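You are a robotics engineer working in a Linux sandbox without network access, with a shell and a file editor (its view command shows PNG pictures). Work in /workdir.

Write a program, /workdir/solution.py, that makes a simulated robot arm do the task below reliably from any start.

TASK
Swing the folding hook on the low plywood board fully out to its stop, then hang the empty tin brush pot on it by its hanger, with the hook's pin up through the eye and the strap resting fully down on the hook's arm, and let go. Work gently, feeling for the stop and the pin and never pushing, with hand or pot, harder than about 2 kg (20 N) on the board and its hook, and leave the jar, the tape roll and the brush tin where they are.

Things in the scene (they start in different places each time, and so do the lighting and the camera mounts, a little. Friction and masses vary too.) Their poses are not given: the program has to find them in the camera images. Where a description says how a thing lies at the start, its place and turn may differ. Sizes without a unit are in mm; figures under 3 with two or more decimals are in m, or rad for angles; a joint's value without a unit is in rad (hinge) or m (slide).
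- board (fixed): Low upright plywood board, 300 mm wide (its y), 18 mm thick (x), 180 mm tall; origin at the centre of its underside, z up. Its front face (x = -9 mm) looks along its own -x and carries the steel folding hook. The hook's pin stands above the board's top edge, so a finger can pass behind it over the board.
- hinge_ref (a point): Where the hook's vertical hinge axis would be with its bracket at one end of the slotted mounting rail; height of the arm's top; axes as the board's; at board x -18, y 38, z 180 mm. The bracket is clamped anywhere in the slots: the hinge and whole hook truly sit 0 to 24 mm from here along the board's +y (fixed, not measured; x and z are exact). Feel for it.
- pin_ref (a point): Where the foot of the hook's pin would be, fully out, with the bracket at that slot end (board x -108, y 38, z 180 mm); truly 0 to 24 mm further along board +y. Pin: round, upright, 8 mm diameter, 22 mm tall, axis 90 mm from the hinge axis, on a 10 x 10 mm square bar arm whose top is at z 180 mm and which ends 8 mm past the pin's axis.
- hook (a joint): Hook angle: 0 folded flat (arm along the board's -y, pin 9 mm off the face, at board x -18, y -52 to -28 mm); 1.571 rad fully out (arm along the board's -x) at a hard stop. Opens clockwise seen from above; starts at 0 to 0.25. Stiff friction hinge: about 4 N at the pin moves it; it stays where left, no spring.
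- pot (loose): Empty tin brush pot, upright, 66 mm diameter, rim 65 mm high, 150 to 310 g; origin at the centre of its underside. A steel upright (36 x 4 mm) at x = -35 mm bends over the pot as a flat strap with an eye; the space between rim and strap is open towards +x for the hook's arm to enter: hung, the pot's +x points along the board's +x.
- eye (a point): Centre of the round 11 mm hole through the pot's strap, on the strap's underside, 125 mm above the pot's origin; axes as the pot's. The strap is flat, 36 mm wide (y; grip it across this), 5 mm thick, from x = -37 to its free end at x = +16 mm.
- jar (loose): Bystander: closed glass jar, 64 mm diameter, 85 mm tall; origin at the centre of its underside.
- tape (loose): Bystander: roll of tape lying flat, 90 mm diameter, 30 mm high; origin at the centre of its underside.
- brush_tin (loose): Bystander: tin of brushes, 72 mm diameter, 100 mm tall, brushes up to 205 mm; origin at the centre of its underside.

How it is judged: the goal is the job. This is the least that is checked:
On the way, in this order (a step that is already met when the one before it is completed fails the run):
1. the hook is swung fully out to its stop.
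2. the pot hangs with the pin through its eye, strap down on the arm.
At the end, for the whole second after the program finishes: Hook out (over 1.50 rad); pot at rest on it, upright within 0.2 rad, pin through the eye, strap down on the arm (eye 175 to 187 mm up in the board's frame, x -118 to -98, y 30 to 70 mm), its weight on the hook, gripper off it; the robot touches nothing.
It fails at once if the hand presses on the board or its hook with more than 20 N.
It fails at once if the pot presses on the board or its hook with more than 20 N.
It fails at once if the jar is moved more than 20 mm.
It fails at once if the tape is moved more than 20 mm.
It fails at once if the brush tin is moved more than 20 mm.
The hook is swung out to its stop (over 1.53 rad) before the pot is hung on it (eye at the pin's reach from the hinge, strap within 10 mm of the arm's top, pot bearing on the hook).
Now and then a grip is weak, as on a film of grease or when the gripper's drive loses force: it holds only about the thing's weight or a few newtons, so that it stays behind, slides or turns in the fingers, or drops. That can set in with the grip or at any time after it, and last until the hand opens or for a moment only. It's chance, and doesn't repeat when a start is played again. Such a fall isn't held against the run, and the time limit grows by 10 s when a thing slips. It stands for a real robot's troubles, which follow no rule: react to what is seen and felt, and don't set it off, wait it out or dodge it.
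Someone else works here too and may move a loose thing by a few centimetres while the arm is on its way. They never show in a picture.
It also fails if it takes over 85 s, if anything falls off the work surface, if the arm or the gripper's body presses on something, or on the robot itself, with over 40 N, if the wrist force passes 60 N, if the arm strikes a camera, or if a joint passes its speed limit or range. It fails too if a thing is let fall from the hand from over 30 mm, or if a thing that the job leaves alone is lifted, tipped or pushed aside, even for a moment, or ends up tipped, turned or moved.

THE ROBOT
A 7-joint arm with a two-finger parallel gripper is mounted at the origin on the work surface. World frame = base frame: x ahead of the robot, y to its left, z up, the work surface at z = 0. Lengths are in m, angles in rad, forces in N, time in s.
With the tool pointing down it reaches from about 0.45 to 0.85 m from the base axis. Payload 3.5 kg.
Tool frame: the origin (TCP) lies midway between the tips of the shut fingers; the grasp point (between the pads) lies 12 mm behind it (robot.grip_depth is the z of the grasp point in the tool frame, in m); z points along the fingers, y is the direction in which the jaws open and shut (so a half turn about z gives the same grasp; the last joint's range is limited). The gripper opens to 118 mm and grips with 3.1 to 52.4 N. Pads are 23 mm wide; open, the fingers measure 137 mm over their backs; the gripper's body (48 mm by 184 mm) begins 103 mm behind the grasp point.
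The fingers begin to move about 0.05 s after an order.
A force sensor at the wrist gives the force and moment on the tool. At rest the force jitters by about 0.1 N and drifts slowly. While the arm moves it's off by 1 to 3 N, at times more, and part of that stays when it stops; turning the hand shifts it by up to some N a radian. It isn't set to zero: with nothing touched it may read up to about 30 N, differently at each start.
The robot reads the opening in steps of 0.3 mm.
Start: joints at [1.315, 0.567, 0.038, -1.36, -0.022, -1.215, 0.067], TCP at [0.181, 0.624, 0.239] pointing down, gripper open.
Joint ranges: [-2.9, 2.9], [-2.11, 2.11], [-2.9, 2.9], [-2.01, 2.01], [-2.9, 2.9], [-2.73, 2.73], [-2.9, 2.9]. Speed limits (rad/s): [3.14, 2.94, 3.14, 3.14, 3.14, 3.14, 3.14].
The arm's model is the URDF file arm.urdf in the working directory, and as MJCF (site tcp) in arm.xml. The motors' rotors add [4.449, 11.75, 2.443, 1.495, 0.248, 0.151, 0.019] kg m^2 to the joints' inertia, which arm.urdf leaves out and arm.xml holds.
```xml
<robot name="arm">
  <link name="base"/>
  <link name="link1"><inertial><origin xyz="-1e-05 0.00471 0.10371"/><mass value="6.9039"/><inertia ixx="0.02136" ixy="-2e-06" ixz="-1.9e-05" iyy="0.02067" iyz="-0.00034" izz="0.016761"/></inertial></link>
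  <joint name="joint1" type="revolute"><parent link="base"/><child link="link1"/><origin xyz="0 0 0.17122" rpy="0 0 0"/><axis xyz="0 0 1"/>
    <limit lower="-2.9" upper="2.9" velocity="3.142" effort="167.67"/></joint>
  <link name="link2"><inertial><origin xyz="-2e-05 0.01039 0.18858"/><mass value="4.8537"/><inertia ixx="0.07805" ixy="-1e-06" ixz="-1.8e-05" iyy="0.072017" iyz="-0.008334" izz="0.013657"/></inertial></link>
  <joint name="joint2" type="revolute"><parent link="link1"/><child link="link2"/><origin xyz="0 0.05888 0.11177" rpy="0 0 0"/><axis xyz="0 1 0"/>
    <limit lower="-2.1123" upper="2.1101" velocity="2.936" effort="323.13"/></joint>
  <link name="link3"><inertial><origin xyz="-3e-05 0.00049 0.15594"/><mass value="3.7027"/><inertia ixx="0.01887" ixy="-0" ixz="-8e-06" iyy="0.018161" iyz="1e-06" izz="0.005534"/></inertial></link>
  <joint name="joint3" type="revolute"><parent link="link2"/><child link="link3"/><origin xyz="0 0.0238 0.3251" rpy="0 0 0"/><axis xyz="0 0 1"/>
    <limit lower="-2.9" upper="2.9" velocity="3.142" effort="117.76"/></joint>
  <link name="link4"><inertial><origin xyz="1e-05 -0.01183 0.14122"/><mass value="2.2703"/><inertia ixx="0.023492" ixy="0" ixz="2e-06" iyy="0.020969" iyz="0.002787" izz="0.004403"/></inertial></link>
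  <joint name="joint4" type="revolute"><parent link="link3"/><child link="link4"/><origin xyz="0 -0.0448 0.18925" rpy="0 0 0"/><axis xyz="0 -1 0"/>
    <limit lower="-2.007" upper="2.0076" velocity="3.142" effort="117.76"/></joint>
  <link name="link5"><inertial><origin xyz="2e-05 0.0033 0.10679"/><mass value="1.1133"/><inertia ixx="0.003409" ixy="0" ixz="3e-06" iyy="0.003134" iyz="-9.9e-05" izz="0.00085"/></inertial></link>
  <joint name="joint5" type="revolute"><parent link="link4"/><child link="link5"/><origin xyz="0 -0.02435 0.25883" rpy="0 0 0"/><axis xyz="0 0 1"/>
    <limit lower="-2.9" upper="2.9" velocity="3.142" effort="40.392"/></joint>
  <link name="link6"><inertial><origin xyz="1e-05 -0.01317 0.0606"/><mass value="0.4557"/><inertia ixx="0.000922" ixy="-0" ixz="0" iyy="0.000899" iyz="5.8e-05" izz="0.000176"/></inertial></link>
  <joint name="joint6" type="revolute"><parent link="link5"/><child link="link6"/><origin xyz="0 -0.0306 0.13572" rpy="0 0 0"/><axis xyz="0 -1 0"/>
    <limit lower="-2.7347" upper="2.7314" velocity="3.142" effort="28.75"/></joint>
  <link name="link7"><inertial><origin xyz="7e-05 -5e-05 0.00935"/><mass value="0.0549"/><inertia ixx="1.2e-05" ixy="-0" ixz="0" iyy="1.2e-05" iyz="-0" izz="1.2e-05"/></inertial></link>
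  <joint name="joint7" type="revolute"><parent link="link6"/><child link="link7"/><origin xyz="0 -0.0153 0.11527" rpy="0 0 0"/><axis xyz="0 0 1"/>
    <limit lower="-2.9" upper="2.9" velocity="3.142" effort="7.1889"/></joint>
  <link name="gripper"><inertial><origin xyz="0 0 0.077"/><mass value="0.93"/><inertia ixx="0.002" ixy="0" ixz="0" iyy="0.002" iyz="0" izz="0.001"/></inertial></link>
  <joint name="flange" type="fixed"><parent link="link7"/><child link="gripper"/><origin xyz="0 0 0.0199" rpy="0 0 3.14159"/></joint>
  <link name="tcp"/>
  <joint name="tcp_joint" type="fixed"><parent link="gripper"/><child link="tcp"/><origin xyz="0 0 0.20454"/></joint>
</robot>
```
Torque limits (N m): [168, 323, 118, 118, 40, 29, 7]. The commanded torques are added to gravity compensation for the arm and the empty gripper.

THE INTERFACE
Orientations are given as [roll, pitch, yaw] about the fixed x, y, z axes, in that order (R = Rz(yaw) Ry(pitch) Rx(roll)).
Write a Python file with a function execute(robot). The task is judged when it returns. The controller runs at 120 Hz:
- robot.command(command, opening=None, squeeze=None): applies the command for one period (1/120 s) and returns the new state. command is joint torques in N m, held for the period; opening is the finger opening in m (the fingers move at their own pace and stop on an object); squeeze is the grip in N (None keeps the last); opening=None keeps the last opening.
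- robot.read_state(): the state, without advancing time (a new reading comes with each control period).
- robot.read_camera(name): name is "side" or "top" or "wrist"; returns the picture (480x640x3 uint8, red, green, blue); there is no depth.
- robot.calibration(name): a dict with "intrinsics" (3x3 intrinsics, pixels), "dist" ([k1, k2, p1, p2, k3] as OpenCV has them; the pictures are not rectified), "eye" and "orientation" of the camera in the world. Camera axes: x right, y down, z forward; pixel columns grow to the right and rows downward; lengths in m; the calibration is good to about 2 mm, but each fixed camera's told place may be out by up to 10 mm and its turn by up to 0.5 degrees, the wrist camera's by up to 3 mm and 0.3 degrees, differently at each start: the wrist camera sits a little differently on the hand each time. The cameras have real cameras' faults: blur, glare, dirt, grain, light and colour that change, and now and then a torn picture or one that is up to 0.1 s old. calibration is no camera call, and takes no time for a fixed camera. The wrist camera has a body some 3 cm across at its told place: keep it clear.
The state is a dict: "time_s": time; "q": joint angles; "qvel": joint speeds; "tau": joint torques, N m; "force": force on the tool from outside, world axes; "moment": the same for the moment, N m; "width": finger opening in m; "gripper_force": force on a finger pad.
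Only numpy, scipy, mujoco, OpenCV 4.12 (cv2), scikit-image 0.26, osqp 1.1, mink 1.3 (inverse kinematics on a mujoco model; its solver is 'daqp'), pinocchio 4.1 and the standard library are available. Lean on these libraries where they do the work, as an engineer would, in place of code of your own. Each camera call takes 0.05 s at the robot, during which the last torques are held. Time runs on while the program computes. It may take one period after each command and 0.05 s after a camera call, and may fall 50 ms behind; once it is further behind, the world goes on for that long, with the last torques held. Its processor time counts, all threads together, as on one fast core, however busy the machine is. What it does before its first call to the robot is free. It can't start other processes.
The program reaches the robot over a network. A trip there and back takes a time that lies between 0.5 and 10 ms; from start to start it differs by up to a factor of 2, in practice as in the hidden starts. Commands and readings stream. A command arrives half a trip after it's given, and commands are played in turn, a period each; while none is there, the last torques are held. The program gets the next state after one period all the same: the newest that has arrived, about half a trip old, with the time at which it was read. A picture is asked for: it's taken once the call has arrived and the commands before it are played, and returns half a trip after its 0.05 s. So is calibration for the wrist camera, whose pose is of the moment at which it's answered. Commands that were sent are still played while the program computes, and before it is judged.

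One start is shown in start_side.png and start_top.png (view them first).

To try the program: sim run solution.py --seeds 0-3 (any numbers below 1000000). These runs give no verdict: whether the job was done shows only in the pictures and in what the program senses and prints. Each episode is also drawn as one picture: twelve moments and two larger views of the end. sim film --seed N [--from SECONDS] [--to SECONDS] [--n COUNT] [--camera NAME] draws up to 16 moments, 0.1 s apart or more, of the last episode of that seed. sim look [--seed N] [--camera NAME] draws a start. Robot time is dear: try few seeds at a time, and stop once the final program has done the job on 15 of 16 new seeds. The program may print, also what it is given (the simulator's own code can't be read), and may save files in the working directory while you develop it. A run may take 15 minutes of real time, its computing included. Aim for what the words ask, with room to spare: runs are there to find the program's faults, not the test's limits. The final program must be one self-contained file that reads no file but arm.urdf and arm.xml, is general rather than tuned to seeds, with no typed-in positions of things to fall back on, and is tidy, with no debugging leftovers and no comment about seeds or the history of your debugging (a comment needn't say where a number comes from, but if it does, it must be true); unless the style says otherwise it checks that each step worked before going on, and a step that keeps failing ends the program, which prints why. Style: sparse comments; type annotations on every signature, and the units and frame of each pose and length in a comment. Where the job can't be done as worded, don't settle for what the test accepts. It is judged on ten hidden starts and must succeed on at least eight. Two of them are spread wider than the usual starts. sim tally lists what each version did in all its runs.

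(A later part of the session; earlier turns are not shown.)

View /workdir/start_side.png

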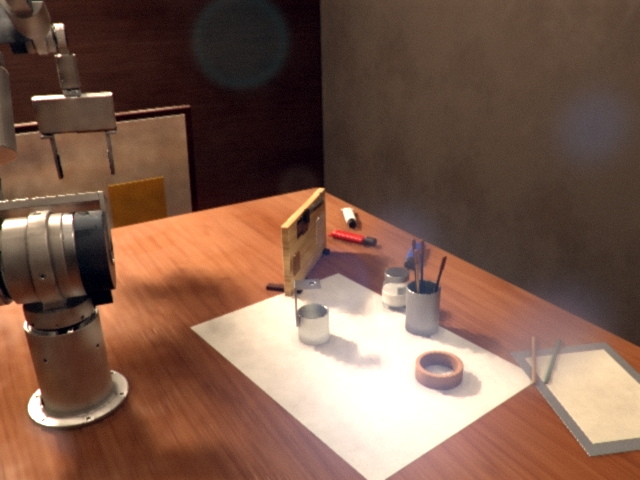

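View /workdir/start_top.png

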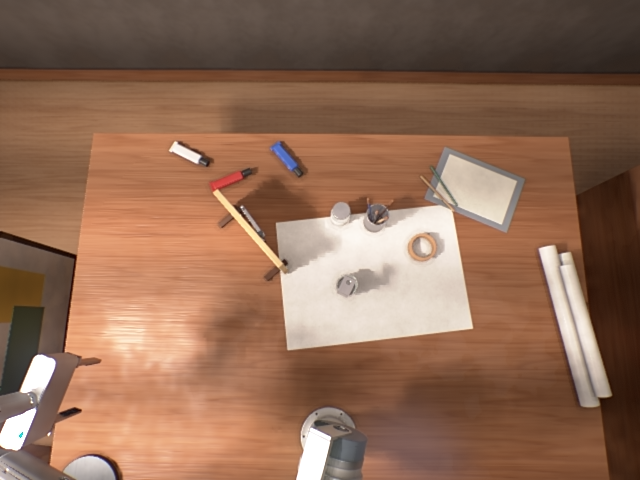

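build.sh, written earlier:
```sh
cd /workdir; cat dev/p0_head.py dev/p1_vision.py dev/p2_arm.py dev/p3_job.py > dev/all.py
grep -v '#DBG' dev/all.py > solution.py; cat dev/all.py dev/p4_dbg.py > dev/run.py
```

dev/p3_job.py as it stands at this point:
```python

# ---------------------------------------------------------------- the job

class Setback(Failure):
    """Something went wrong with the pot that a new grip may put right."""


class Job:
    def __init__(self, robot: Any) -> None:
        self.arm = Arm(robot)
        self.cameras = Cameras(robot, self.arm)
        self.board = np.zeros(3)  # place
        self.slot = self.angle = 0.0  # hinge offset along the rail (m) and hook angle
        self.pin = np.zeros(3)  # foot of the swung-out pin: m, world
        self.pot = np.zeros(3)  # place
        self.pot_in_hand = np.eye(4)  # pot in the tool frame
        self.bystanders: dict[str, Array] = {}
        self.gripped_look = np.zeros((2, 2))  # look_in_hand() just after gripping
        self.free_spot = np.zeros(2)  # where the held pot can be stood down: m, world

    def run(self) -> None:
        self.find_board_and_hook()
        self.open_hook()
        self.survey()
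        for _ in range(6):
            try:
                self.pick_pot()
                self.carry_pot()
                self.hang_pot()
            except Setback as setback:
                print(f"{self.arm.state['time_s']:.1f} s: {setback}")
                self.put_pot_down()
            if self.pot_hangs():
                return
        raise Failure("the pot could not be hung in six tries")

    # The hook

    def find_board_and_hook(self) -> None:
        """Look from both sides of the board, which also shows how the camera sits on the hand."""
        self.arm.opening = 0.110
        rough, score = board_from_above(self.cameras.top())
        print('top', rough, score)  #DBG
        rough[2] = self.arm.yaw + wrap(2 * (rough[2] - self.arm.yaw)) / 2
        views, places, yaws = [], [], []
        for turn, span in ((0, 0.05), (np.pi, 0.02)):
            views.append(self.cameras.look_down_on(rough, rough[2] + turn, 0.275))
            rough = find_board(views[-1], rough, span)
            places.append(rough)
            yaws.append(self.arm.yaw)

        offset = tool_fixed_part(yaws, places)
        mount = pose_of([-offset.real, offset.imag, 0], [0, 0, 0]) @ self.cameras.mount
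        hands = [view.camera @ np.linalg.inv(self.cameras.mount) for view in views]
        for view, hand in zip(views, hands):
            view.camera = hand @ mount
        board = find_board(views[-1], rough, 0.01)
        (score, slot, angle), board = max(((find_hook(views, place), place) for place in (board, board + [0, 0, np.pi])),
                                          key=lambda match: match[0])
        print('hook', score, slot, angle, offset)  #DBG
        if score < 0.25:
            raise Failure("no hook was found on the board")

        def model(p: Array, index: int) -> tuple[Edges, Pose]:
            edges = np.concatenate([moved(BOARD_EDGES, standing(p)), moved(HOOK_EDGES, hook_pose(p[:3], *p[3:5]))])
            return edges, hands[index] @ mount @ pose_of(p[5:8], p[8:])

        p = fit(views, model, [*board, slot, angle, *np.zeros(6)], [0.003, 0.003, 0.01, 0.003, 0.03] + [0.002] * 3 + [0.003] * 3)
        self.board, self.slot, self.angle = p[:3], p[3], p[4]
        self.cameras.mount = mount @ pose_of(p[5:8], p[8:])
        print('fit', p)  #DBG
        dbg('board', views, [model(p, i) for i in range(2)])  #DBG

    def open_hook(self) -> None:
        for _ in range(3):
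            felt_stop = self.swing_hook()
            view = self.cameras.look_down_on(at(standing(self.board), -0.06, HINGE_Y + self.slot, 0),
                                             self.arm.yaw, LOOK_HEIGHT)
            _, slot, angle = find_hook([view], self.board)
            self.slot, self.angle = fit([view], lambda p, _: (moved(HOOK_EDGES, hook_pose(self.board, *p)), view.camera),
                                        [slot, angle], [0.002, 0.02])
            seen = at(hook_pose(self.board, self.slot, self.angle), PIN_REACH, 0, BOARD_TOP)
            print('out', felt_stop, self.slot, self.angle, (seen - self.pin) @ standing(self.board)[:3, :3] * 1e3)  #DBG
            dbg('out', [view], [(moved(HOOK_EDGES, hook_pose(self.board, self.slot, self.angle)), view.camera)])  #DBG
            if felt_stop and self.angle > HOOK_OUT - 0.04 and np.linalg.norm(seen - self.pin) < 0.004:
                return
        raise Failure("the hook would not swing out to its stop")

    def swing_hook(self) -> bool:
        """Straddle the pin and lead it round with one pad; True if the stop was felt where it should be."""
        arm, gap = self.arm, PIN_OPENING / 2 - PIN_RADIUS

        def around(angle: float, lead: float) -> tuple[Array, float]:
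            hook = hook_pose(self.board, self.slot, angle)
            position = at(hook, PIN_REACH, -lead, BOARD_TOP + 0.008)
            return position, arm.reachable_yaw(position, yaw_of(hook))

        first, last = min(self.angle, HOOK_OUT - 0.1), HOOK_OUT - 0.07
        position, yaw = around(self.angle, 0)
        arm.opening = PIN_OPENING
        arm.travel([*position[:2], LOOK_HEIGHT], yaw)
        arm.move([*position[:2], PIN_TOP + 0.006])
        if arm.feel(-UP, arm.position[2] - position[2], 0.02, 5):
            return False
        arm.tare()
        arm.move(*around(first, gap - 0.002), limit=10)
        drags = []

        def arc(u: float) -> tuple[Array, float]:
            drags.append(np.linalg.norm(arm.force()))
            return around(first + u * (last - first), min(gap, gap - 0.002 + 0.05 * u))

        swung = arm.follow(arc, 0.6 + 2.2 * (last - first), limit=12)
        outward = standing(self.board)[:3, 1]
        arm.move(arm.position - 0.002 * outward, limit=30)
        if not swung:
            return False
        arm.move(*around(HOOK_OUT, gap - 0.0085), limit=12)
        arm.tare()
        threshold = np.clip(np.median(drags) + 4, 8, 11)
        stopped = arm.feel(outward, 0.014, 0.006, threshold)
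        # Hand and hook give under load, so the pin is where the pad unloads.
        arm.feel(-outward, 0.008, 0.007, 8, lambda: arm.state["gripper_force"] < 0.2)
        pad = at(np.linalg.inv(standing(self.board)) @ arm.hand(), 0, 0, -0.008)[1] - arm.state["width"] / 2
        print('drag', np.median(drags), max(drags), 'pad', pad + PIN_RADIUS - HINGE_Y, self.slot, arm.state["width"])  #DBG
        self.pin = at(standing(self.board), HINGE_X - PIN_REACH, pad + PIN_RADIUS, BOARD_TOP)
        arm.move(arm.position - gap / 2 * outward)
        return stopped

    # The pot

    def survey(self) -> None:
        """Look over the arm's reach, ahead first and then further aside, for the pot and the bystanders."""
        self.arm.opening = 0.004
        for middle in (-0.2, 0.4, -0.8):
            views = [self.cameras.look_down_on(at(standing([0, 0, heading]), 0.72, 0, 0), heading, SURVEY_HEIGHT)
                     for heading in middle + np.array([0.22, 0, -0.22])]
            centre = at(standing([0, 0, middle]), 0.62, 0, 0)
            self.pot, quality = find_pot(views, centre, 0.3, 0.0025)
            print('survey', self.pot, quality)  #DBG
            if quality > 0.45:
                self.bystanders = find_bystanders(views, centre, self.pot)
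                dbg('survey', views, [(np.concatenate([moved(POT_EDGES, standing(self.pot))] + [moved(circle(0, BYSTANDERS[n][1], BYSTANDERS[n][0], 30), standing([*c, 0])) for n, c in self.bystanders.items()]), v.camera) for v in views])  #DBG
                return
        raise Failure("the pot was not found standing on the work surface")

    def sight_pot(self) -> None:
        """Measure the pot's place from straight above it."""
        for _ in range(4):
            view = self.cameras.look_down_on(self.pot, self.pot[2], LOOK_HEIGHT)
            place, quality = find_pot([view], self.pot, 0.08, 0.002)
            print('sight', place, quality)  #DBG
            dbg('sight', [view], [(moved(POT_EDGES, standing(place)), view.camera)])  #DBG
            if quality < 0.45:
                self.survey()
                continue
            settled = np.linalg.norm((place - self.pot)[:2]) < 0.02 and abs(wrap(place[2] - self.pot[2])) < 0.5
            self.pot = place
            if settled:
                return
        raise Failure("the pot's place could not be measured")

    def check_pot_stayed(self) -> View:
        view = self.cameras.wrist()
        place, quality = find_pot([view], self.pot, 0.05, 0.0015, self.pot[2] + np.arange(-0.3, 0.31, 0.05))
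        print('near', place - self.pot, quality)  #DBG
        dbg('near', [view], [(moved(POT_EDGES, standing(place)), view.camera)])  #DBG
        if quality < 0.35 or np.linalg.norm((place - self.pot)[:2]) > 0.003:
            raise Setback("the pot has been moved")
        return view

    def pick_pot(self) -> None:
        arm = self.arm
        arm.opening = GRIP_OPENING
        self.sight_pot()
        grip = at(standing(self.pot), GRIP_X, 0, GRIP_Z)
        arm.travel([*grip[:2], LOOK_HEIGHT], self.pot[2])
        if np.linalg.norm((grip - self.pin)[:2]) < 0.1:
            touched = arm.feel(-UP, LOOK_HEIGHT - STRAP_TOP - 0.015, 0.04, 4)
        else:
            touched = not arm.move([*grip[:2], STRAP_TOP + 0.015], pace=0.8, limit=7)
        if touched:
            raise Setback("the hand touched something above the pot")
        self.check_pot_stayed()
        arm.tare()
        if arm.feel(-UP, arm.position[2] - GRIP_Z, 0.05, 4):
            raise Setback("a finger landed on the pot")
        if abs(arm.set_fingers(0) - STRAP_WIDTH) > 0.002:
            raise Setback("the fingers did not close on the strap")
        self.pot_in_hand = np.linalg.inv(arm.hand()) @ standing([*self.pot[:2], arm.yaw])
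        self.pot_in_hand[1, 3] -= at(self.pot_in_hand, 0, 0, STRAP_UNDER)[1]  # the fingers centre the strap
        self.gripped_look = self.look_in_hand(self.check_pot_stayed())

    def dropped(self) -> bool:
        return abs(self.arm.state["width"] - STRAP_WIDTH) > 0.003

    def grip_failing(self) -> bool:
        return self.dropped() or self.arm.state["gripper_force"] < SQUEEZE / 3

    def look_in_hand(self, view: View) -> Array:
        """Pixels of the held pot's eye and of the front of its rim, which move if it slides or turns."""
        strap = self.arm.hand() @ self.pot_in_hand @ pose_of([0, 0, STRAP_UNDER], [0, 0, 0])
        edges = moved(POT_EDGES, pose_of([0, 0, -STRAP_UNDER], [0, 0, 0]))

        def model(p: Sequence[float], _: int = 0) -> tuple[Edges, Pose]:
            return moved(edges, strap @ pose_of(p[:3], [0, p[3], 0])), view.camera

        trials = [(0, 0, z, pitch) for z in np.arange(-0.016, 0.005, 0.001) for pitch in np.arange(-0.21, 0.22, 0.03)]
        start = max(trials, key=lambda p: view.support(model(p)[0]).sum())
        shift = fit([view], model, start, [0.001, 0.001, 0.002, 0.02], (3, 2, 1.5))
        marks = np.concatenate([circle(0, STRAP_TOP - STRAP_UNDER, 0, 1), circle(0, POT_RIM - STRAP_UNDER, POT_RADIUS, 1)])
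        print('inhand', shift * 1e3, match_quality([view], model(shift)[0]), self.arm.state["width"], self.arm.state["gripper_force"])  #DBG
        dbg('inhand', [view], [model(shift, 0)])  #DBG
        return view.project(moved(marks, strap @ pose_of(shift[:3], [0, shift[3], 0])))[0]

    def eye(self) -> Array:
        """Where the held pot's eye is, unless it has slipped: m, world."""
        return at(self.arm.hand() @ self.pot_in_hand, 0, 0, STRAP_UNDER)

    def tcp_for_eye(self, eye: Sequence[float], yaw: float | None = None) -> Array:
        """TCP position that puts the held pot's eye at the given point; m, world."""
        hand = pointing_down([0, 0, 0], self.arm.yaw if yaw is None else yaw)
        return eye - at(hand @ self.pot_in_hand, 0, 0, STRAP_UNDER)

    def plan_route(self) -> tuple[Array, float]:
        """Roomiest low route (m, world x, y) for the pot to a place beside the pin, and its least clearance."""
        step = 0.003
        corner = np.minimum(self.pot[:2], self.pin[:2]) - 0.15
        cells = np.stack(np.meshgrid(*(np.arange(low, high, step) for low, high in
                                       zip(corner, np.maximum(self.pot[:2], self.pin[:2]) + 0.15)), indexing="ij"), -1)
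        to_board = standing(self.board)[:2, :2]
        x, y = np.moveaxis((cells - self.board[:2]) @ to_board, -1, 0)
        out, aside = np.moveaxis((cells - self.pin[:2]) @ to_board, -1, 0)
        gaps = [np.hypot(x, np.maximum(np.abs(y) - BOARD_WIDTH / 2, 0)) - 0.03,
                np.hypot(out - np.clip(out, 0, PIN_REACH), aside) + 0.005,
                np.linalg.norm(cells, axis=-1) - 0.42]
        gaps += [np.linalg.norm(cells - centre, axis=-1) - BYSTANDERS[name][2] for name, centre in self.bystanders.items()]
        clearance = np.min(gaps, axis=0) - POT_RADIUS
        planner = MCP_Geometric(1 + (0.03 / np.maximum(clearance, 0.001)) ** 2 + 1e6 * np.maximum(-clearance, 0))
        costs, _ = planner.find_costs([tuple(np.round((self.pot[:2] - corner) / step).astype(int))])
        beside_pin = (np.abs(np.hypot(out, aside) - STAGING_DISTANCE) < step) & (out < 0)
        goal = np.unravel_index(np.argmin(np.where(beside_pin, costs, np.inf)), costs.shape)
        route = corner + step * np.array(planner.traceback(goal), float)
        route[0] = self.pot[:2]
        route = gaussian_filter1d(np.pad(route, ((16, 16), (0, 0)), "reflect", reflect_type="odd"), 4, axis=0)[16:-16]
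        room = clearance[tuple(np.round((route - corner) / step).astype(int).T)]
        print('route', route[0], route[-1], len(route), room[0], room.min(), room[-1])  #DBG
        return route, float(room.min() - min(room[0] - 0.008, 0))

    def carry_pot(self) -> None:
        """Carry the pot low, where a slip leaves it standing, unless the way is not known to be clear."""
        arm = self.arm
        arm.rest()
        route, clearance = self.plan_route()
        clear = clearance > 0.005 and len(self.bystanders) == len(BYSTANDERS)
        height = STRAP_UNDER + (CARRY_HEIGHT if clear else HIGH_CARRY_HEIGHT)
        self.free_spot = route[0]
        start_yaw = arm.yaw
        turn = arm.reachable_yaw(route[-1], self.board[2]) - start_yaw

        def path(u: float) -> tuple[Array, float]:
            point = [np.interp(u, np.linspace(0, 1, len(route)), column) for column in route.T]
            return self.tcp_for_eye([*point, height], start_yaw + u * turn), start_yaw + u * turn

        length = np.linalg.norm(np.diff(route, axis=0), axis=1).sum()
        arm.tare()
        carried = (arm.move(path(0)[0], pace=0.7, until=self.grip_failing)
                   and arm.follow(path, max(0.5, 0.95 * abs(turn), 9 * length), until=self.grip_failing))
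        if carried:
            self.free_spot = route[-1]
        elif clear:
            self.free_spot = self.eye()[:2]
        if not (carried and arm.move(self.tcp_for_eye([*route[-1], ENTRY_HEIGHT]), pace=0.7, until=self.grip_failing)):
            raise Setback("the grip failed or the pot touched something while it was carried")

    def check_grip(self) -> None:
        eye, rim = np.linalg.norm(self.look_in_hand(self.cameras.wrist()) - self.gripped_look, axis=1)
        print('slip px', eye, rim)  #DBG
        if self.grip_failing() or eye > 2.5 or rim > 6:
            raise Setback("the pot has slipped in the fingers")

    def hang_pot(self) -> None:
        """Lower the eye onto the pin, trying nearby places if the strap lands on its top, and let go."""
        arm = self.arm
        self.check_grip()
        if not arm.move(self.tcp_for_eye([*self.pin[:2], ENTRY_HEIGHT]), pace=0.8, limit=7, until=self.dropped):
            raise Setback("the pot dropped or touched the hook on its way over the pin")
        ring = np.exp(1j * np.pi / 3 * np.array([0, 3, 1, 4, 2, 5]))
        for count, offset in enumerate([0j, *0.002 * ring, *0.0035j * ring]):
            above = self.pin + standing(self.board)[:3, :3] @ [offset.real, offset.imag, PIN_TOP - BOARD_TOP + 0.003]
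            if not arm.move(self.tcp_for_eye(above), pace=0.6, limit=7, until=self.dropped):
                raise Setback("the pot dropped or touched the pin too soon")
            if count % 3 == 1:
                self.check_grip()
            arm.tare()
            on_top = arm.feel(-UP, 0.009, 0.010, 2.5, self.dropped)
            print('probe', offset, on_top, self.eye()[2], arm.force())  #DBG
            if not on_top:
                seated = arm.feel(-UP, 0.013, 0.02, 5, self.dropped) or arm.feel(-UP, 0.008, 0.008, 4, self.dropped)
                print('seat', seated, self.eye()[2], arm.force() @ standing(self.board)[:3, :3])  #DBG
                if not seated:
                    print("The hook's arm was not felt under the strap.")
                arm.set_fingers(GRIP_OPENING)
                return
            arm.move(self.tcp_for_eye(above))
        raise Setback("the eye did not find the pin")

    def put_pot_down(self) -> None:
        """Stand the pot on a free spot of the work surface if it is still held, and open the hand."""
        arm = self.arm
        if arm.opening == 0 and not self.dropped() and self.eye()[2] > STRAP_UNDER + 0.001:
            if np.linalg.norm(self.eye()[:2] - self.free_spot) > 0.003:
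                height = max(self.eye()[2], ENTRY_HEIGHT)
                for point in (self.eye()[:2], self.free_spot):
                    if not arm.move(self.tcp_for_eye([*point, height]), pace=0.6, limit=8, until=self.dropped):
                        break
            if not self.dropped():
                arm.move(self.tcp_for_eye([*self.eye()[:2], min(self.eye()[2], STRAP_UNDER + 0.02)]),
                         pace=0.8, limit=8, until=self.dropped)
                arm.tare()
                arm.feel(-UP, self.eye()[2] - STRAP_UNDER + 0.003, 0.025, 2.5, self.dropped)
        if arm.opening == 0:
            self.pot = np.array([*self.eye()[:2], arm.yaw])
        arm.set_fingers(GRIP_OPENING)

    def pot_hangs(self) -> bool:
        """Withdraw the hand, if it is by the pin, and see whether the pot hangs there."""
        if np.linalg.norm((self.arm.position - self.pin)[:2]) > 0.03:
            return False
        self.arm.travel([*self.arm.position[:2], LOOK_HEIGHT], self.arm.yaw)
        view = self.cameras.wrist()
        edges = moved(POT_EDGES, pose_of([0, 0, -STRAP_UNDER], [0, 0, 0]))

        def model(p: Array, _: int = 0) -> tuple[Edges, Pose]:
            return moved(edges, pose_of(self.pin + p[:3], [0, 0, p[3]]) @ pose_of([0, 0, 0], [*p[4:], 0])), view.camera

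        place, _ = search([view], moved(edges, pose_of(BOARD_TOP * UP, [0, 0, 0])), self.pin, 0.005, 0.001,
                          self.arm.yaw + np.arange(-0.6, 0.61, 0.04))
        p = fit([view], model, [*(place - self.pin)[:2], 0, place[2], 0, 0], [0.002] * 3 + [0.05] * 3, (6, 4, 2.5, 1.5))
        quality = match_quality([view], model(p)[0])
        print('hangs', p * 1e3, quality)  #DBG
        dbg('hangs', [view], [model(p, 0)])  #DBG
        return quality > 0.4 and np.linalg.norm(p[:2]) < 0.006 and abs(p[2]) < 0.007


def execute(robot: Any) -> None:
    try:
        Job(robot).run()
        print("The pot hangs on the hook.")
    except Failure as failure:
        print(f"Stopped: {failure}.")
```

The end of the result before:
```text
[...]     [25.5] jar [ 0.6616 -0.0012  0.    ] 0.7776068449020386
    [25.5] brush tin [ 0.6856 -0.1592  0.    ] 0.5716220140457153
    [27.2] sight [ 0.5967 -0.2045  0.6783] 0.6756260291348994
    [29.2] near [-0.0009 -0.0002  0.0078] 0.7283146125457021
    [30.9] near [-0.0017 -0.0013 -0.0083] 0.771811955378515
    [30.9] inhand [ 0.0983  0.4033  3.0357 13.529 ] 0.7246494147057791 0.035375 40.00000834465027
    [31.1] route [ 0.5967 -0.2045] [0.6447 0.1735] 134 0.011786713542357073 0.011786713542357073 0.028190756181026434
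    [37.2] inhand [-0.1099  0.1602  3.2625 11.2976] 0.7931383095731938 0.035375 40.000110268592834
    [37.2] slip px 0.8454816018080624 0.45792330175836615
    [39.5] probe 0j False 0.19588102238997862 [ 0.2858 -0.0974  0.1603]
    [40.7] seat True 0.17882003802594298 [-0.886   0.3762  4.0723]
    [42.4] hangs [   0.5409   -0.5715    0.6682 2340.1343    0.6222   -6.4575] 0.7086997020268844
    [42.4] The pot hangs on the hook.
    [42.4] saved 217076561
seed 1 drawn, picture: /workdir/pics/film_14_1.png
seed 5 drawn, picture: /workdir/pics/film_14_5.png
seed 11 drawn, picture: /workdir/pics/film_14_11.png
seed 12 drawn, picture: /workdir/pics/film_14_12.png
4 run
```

```bash
cd /workdir; cat > dev/ed.py <<'E'
def rep(s,a,b):
    assert s.count(a)==1,a
    return s.replace(a,b)
def between(s,a,b,new):
    i=s.index(a); k=s.index(b,i); return s[:i]+new+s[k:]
E
python - <<'E'
exec(open('dev/ed.py').read())
j=open('dev/p3_job.py').read()
j=between(j,"    def plan_route(","        start_yaw = arm.yaw\n",'''    def plan_route(self) -> tuple[Array, bool]:
        """Route (m, world x, y) for the pot to a spot beside the pin, and whether it is clear low down."""
        step = 0.003
        corner, far_corner = np.sort([self.pot[:2], self.pin[:2]], axis=0) + [[-0.12], [0.12]]
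        cells = np.mgrid[corner[0]:far_corner[0]:step, corner[1]:far_corner[1]:step].transpose(1, 2, 0)
        to_board = standing(self.board)[:2, :2]
        x, y = np.moveaxis((cells - self.board[:2]) @ to_board, -1, 0)
        inward, aside = np.moveaxis((cells - self.pin[:2]) @ to_board, -1, 0)
        from_hook = np.hypot(inward - np.clip(inward, 0, PIN_REACH), aside)
        gaps = [np.hypot(x, np.maximum(np.abs(y) - BOARD_WIDTH / 2, 0)) - BOARD_THICKNESS,
                from_hook - BAR_SIDE / 2,
                0.235 - np.abs(np.linalg.norm(cells, axis=-1) - 0.635)]  # the edges of the arm's reach
        gaps += [np.linalg.norm(cells - centre, axis=-1) - BYSTANDERS[name][2]
                 for name, centre in self.bystanders.items()]
        clearance = np.min(gaps, axis=0) - POT_RADIUS
        beside_pin = (np.abs(from_hook - STAGING_DISTANCE) < step / 1.4) & (inward < 0.02)

        planner = MCP_Geometric(1 + (0.03 / np.maximum(clearance, 0.001)) ** 2 + 1e6 * np.maximum(-clearance, 0))
        costs, _ = planner.find_costs([tuple(np.round((self.pot[:2] - corner) / step).astype(int))])
        goal = np.unravel_index(np.argmin(np.where(beside_pin, costs, np.inf)), costs.shape)
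        route = corner + step * np.array(planner.traceback(goal), float)
        route += np.linspace(self.pot[:2] - route[0], [0, 0], len(route))
        route = gaussian_filter1d(np.pad(route, ((16, 16), (0, 0)), "reflect", reflect_type="odd"), 4, axis=0)[16:-16]
        room = clearance[tuple(np.round((route - corner) / step).astype(int).T)]
        print('route', route[0], route[-1], len(route), room[0], room.min(), room[-1])  #DBG
        if len(self.bystanders) == len(BYSTANDERS) and room.min() > min(0.008, room[0] - 0.001):
            return route, True
        roomiest = np.argmax(np.where(beside_pin, clearance, -np.inf))
        return np.array([self.pot[:2], cells.reshape(-1, 2)[roomiest]]), False

    def carry_pot(self) -> None:
        """Carry the pot low, where a slip leaves it standing, or else above everything."""
        arm = self.arm
        route, clear = self.plan_route()
        height = STRAP_UNDER + (CARRY_HEIGHT if clear else HIGH_CARRY_HEIGHT)
        self.free_spot = route[0]
''')
j=rep(j,"rim > 6","rim > 10")
j=rep(j,"def check_pot_stayed(self) -> View:","def check_pot_stayed(self, tolerance: float) -> View:")
j=rep(j,"(place - self.pot)[:2]) > 0.003:","(place - self.pot)[:2]) > tolerance:")
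j=rep(j,"        self.check_pot_stayed()\n","        self.check_pot_stayed(0.003)\n")
j=rep(j,"self.check_pot_stayed())","self.check_pot_stayed(0.0045))")
j=rep(j,"< 0.004:\n                return\n","< 0.004:\n                self.pin = (self.pin + seen) / 2\n                return\n")
open('dev/p3_job.py','w').write(j)
d=open('dev/p4_dbg.py').read()
d+='''
_run = Job.run
def run(self):
    _run(self)
    if self.arm.state['time_s'] < 70:
        before = dict(self.bystanders); self.arm.opening = .004
        views = [self.cameras.look_down_on(at(standing([0, 0, h]), 0.72, 0, 0), h, SURVEY_HEIGHT) for h in (0.02, -.2, -.42)]
        global print; p = print; print = lambda *a: None
        after = find_bystanders(views, at(standing([0, 0, -.2]), 0.62, 0, 0), self.pin); print = p
        print('moved mm', {n: round(float(np.linalg.norm(after[n] - before[n]) * 1e3), 1) for n in before if n in after})
Job.run = run
'''
open('dev/p4_dbg.py','w').write(d)
E
sh dev/build.sh; sim run dev/run.py --seeds 5,3,4,6,7,8,9,10 > out2.txt; grep -vE "\] (top|fit|near|tape|jar|brush|inhand|sight) |drawn" out2.txt
```

```text
seed 5: ran (47.29 s, 3.65 s of it while the program computed)
  peaks (forces smoothed over 0.04 s; joint_speed as a share of its limit): {'wrist_N': 9.33, 'joint_speed': 0.78}
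  printed:
    [8.0] hook 0.7276979684829712 0.0026977047794919523 0.06999999999999995 (0.0025850569565647238-0.0011636027183232166j)
    [18.0] drag 4.40968124878289 5.702668857848105 pad 0.0035024810680401655 0.0031697794420894273 0.024055
    [20.5] out True 0.0030932564743353774 1.5725523296014488 [ 0.0001 -0.2512  0.    ]
    [25.7] survey [ 0.5764 -0.1037  6.0518] 0.5593014040639815
    [31.1] route [ 0.576  -0.1037] [0.648  0.0373] 53 0.04114221543748489 0.014418063338710471 0.014418063338710471
    [35.5] slip px 0.7120709906069786 1.170067450726364
    [37.8] probe 0j False 0.1958332522884308 [-0.1092  0.1255  0.1382]
    [39.0] seat True 0.17864030865090272 [-0.2708  0.1172  4.1935]
    [40.7] hangs [   0.0902   -0.2373   -3.3171 2386.5233   -1.1559   -8.9203] 0.626121141009514
    [46.0] moved mm {'tape': 2.0, 'jar': 2.0, 'brush tin': 2.0}
    [46.0] The pot hangs on the hook.
    [46.0] saved 217273666
seed 3: ran (49.6 s, 4.17 s of it while the program computed)
  peaks (forces smoothed over 0.04 s; joint_speed as a share of its limit): {'wrist_N': 8.34, 'joint_speed': 0.77}; upsets: ['pot was moved 25 mm at 26.7 s']
  printed:
    [8.1] hook 0.7714999914169312 0.0016797765276174298 0.09999999999999998 (0.0007059866535631943+0.00031639128439807205j)
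    [18.2] drag 4.158265586854117 5.144784848796234 pad 0.003709769561105948 0.002341891106821369 0.024055
    [20.8] out True 0.002563075474683616 1.5815573306808415 [ 0.0052 -0.1782  0.    ]
    [26.0] survey [ 0.4195 -0.1465  0.2805] 0.6463690680302799
    [32.5] route [ 0.4067 -0.1251] [0.6437 0.1479] 106 -0.007503245904297656 -0.007503245904297656 0.01812691797352769
    [37.9] slip px 0.6734266802828031 1.160579290523077
    [40.2] probe 0j False 0.1958344706244387 [-0.2511 -0.4578 -0.2609]
    [41.4] seat True 0.1789308176639296 [-0.8387  0.6932  4.1864]
    [43.1] hangs [   1.8512   -1.2771   -2.9411 2586.913   -30.5514  -16.7007] 0.6461906025597086
    [48.3] moved mm {'tape': 0.0, 'jar': 2.0, 'brush tin': 0.0}
    [48.3] The pot hangs on the hook.
    [48.3] saved 217273648
seed 4: ran (46.36 s, 3.83 s of it while the program computed)
  peaks (forces smoothed over 0.04 s; joint_speed as a share of its limit): {'wrist_N': 8.5, 'joint_speed': 0.75}
  printed:
    [7.8] hook 0.6612415909767151 0.02306238480613182 0.08499999999999996 (0.000884945100605538-0.0023602408159902576j)
    [17.6] drag 4.698827700373267 6.4877326623590825 pad 0.019385623180242055 0.021098097675281084 0.024055
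    [20.3] out True 0.015192274742469305 1.5777151877398052 [ 0.0022 -3.5707 -0.    ]
    [25.6] survey [ 0.5202 -0.0593  1.3021] 0.6478423425428734
    [31.3] route [ 0.5175 -0.0621] [0.5595 0.0969] 54 0.0882494348002795 0.01767291056117845 0.01767291056117845
    [34.8] slip px 0.8070893966749876 3.5700274022597087
    [37.0] probe 0j False 0.19582198160478084 [ 0.3143 -0.2383 -0.357 ]
    [38.3] seat True 0.1784273252048696 [-0.8972  0.5814  4.0321]
    [40.0] hangs [  -1.6102   -2.4943    0.7796 2298.4733    4.3944  -12.7228] 0.6743966156640878
    [45.1] moved mm {'tape': 0.0, 'jar': 0.0, 'brush tin': 0.0}
    [45.1] The pot hangs on the hook.
    [45.1] saved 217273715
seed 6: ran (47.55 s, 3.6 s of it while the program computed)
  peaks (forces smoothed over 0.04 s; joint_speed as a share of its limit): {'wrist_N': 8.7, 'joint_speed': 0.77}
  printed:
    [7.7] hook 0.7662867903709412 0.023979706507763165 0.16000000000000003 (0.0001825219674574102-0.0005668667080306606j)
    [17.8] drag 4.188015305814929 5.457209421778128 pad 0.02451213152110323 0.02368147224142865 0.024055
    [20.3] out True 0.023938571244366772 1.5742312676631558 [ 0.0005 -0.2644  0.    ]
    [25.6] survey [ 0.4928 -0.1306  0.476 ] 0.692175999820379
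    [31.1] route [ 0.4955 -0.1306] [0.5705 0.1754] 103 0.07941601971279225 0.017987544988735317 0.017987544988735317
    [36.0] slip px 0.969832137558317 4.876913446653826
    [38.2] probe 0j False 0.1958679191634695 [ 0.0187  0.04   -0.128 ]
    [39.5] seat True 0.1788790457537454 [-0.3256  0.4656  4.2006]
    [41.1] hangs [   0.114     0.4416    2.149  2433.5856    4.5652   10.4708] 0.7146201914877732
    [46.2] moved mm {'tape': 0.0, 'jar': 0.0, 'brush tin': 0.0}
    [46.2] The pot hangs on the hook.
    [46.2] saved 217273644
seed 7: ran (54.57 s, 4.12 s of it while the program computed)
  peaks (forces smoothed over 0.04 s; joint_speed as a share of its limit): {'wrist_N': 8.61, 'joint_speed': 0.76}
  printed:
    [8.0] hook 0.7383791208267212 0.005212004738726881 0.21999999999999997 (0.00014122052804880193+0.0018015080984344338j)
    [17.9] drag 4.1984017864087875 5.261157058416556 pad 0.008605113324559384 0.007338000542239494 0.024055
    [20.4] out True 0.007658061813793154 1.578441022945575 [ 0.0026 -0.259   0.    ]
    [25.5] survey [ 0.6067 -0.3101  3.2343] 0.29824985396044984
    [31.0] survey [0.4306 0.0218 2.9871] 0.579698766112533
    [37.8] route [0.4324 0.0232] [0.6034 0.1342] 58 6.965794828792116e-05 6.965794828792116e-05 0.018022846997291855
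    [43.2] slip px 0.2794081020776809 4.8242589816243635
    [45.4] probe 0j False 0.19586294963590833 [-0.2472  0.16   -0.0966]
    [46.5] seat True 0.18017763913480422 [-0.6805  0.4823  4.0439]
    [48.2] hangs [   2.1241   -1.4928   -2.4747 2453.4682   -3.6164   -7.5288] 0.6204594045463299
    [53.3] moved mm {'tape': 258.5}
    [53.3] The pot hangs on the hook.
    [53.3] saved 217418252
seed 8: ran (52.01 s, 3.56 s of it while the program computed)
  peaks (forces smoothed over 0.04 s; joint_speed as a share of its limit): {'wrist_N': 9.05, 'joint_speed': 0.78}; upsets: ['pot was moved 16 mm at 29.3 s']
  printed:
    [8.1] hook 0.8030791878700256 0.020045580753200593 0.09999999999999998 (-0.00016249035457909094+0.0002215473867495568j)
    [18.2] drag 4.484165064646104 5.80839522049334 pad 0.02196012918396433 0.021021305030605193 0.024055
    [20.6] out True 0.020851426076162537 1.5815511571803695 [ 0.0052 -0.1408 -0.    ]
    [25.6] survey [ 0.4567 -0.1155  1.7223] 0.6542144880769897
    [30.1] 30.1 s: the pot has been moved
    [36.0] route [ 0.4672 -0.1024] [0.6112 0.0896] 71 0.04526825867852338 0.012419586432473886 0.012419586432473886
    [40.2] slip px 0.473849074874616 0.7591110441894569
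    [42.4] probe 0j False 0.1958495051188408 [ 0.074  -0.095   0.4111]
    [43.6] seat True 0.17898832683707622 [-0.3039  0.3226  4.0328]
    [45.3] hangs [   0.0169   -0.1596    1.3566 2645.7637    0.1438  -10.7859] 0.6537533317081523
    [50.7] moved mm {'tape': 0.0, 'jar': 0.0, 'brush tin': 0.0}
    [50.7] The pot hangs on the hook.
    [50.7] saved 217422127
seed 9: ran (53.99 s, 3.65 s of it while the program computed)
  peaks (forces smoothed over 0.04 s; joint_speed as a share of its limit): {'wrist_N': 9.26, 'joint_speed': 0.77}; upsets: ['pot was moved 22 mm at 28.4 s']
  printed:
    [7.8] hook 0.711172878742218 0.0163120913781559 0.235 (0.0011290153635567228-0.0015782051025833702j)
    [17.5] drag 4.169971125717381 5.156577204507405 pad 0.018021014550743113 0.017167397730306344 0.024055
    [19.9] out True 0.017950705788169208 1.5696968541323666 [ 0.0001 -0.1693 -0.    ]
    [25.1] survey [ 0.5758 -0.0491  4.6183] 0.6949143016500511
    [29.2] 29.2 s: the pot has been moved
    [36.2] route [ 0.5567 -0.0613] [0.5597 0.0557] 40 0.08784507307837003 0.018134820083229128 0.018134820083229128
    [42.2] slip px 0.41468802888257017 0.4246851719209418
    [44.4] probe 0j False 0.19584096626084696 [ 0.1633 -0.1424  0.1327]
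    [45.6] seat True 0.1788923421212935 [-0.7184  0.4954  4.1942]
    [47.3] hangs [   0.3554   -0.2477    0.9373 2643.3423    5.317   -11.2408] 0.6374790593322439
    [52.7] moved mm {'tape': 0.0, 'jar': 0.0, 'brush tin': 0.0}
    [52.7] The pot hangs on the hook.
    [52.7] saved 217424999
seed 10: ran (40.03 s, 2.94 s of it while the program computed)
  peaks (forces smoothed over 0.04 s; joint_speed as a share of its limit): {'wrist_N': 34.03, 'joint_speed': 0.77}
  printed:
    [7.5] hook 0.6369773149490356 0.012824635127532222 0.025000000000000022 (-0.0009559761533988489+0.0004999352568159942j)
    [17.9] drag 4.116714683459572 5.017624571018049 pad 0.013824172489202292 0.012594071956554103 0.024055
    [20.2] out True 0.012858971105347432 1.5866820817510037 [ 0.0114  0.4645 -0.    ]
    [25.3] survey [ 0.455  -0.0483  1.5441] 0.6790038835317415
    [31.3] route [ 0.4568 -0.0477] [0.6338 0.0153] 62 0.02629763827037826 0.00711853967366953 0.00711853967366953
    [37.0] slip px 0.7071475161991144 0.5092225390668712
    [38.0] 38.0 s: the pot dropped or touched the pin too soon
    [38.7] Stopped: the hand met something unexpected on its way.
    [38.7] saved 217449808
8 run
```

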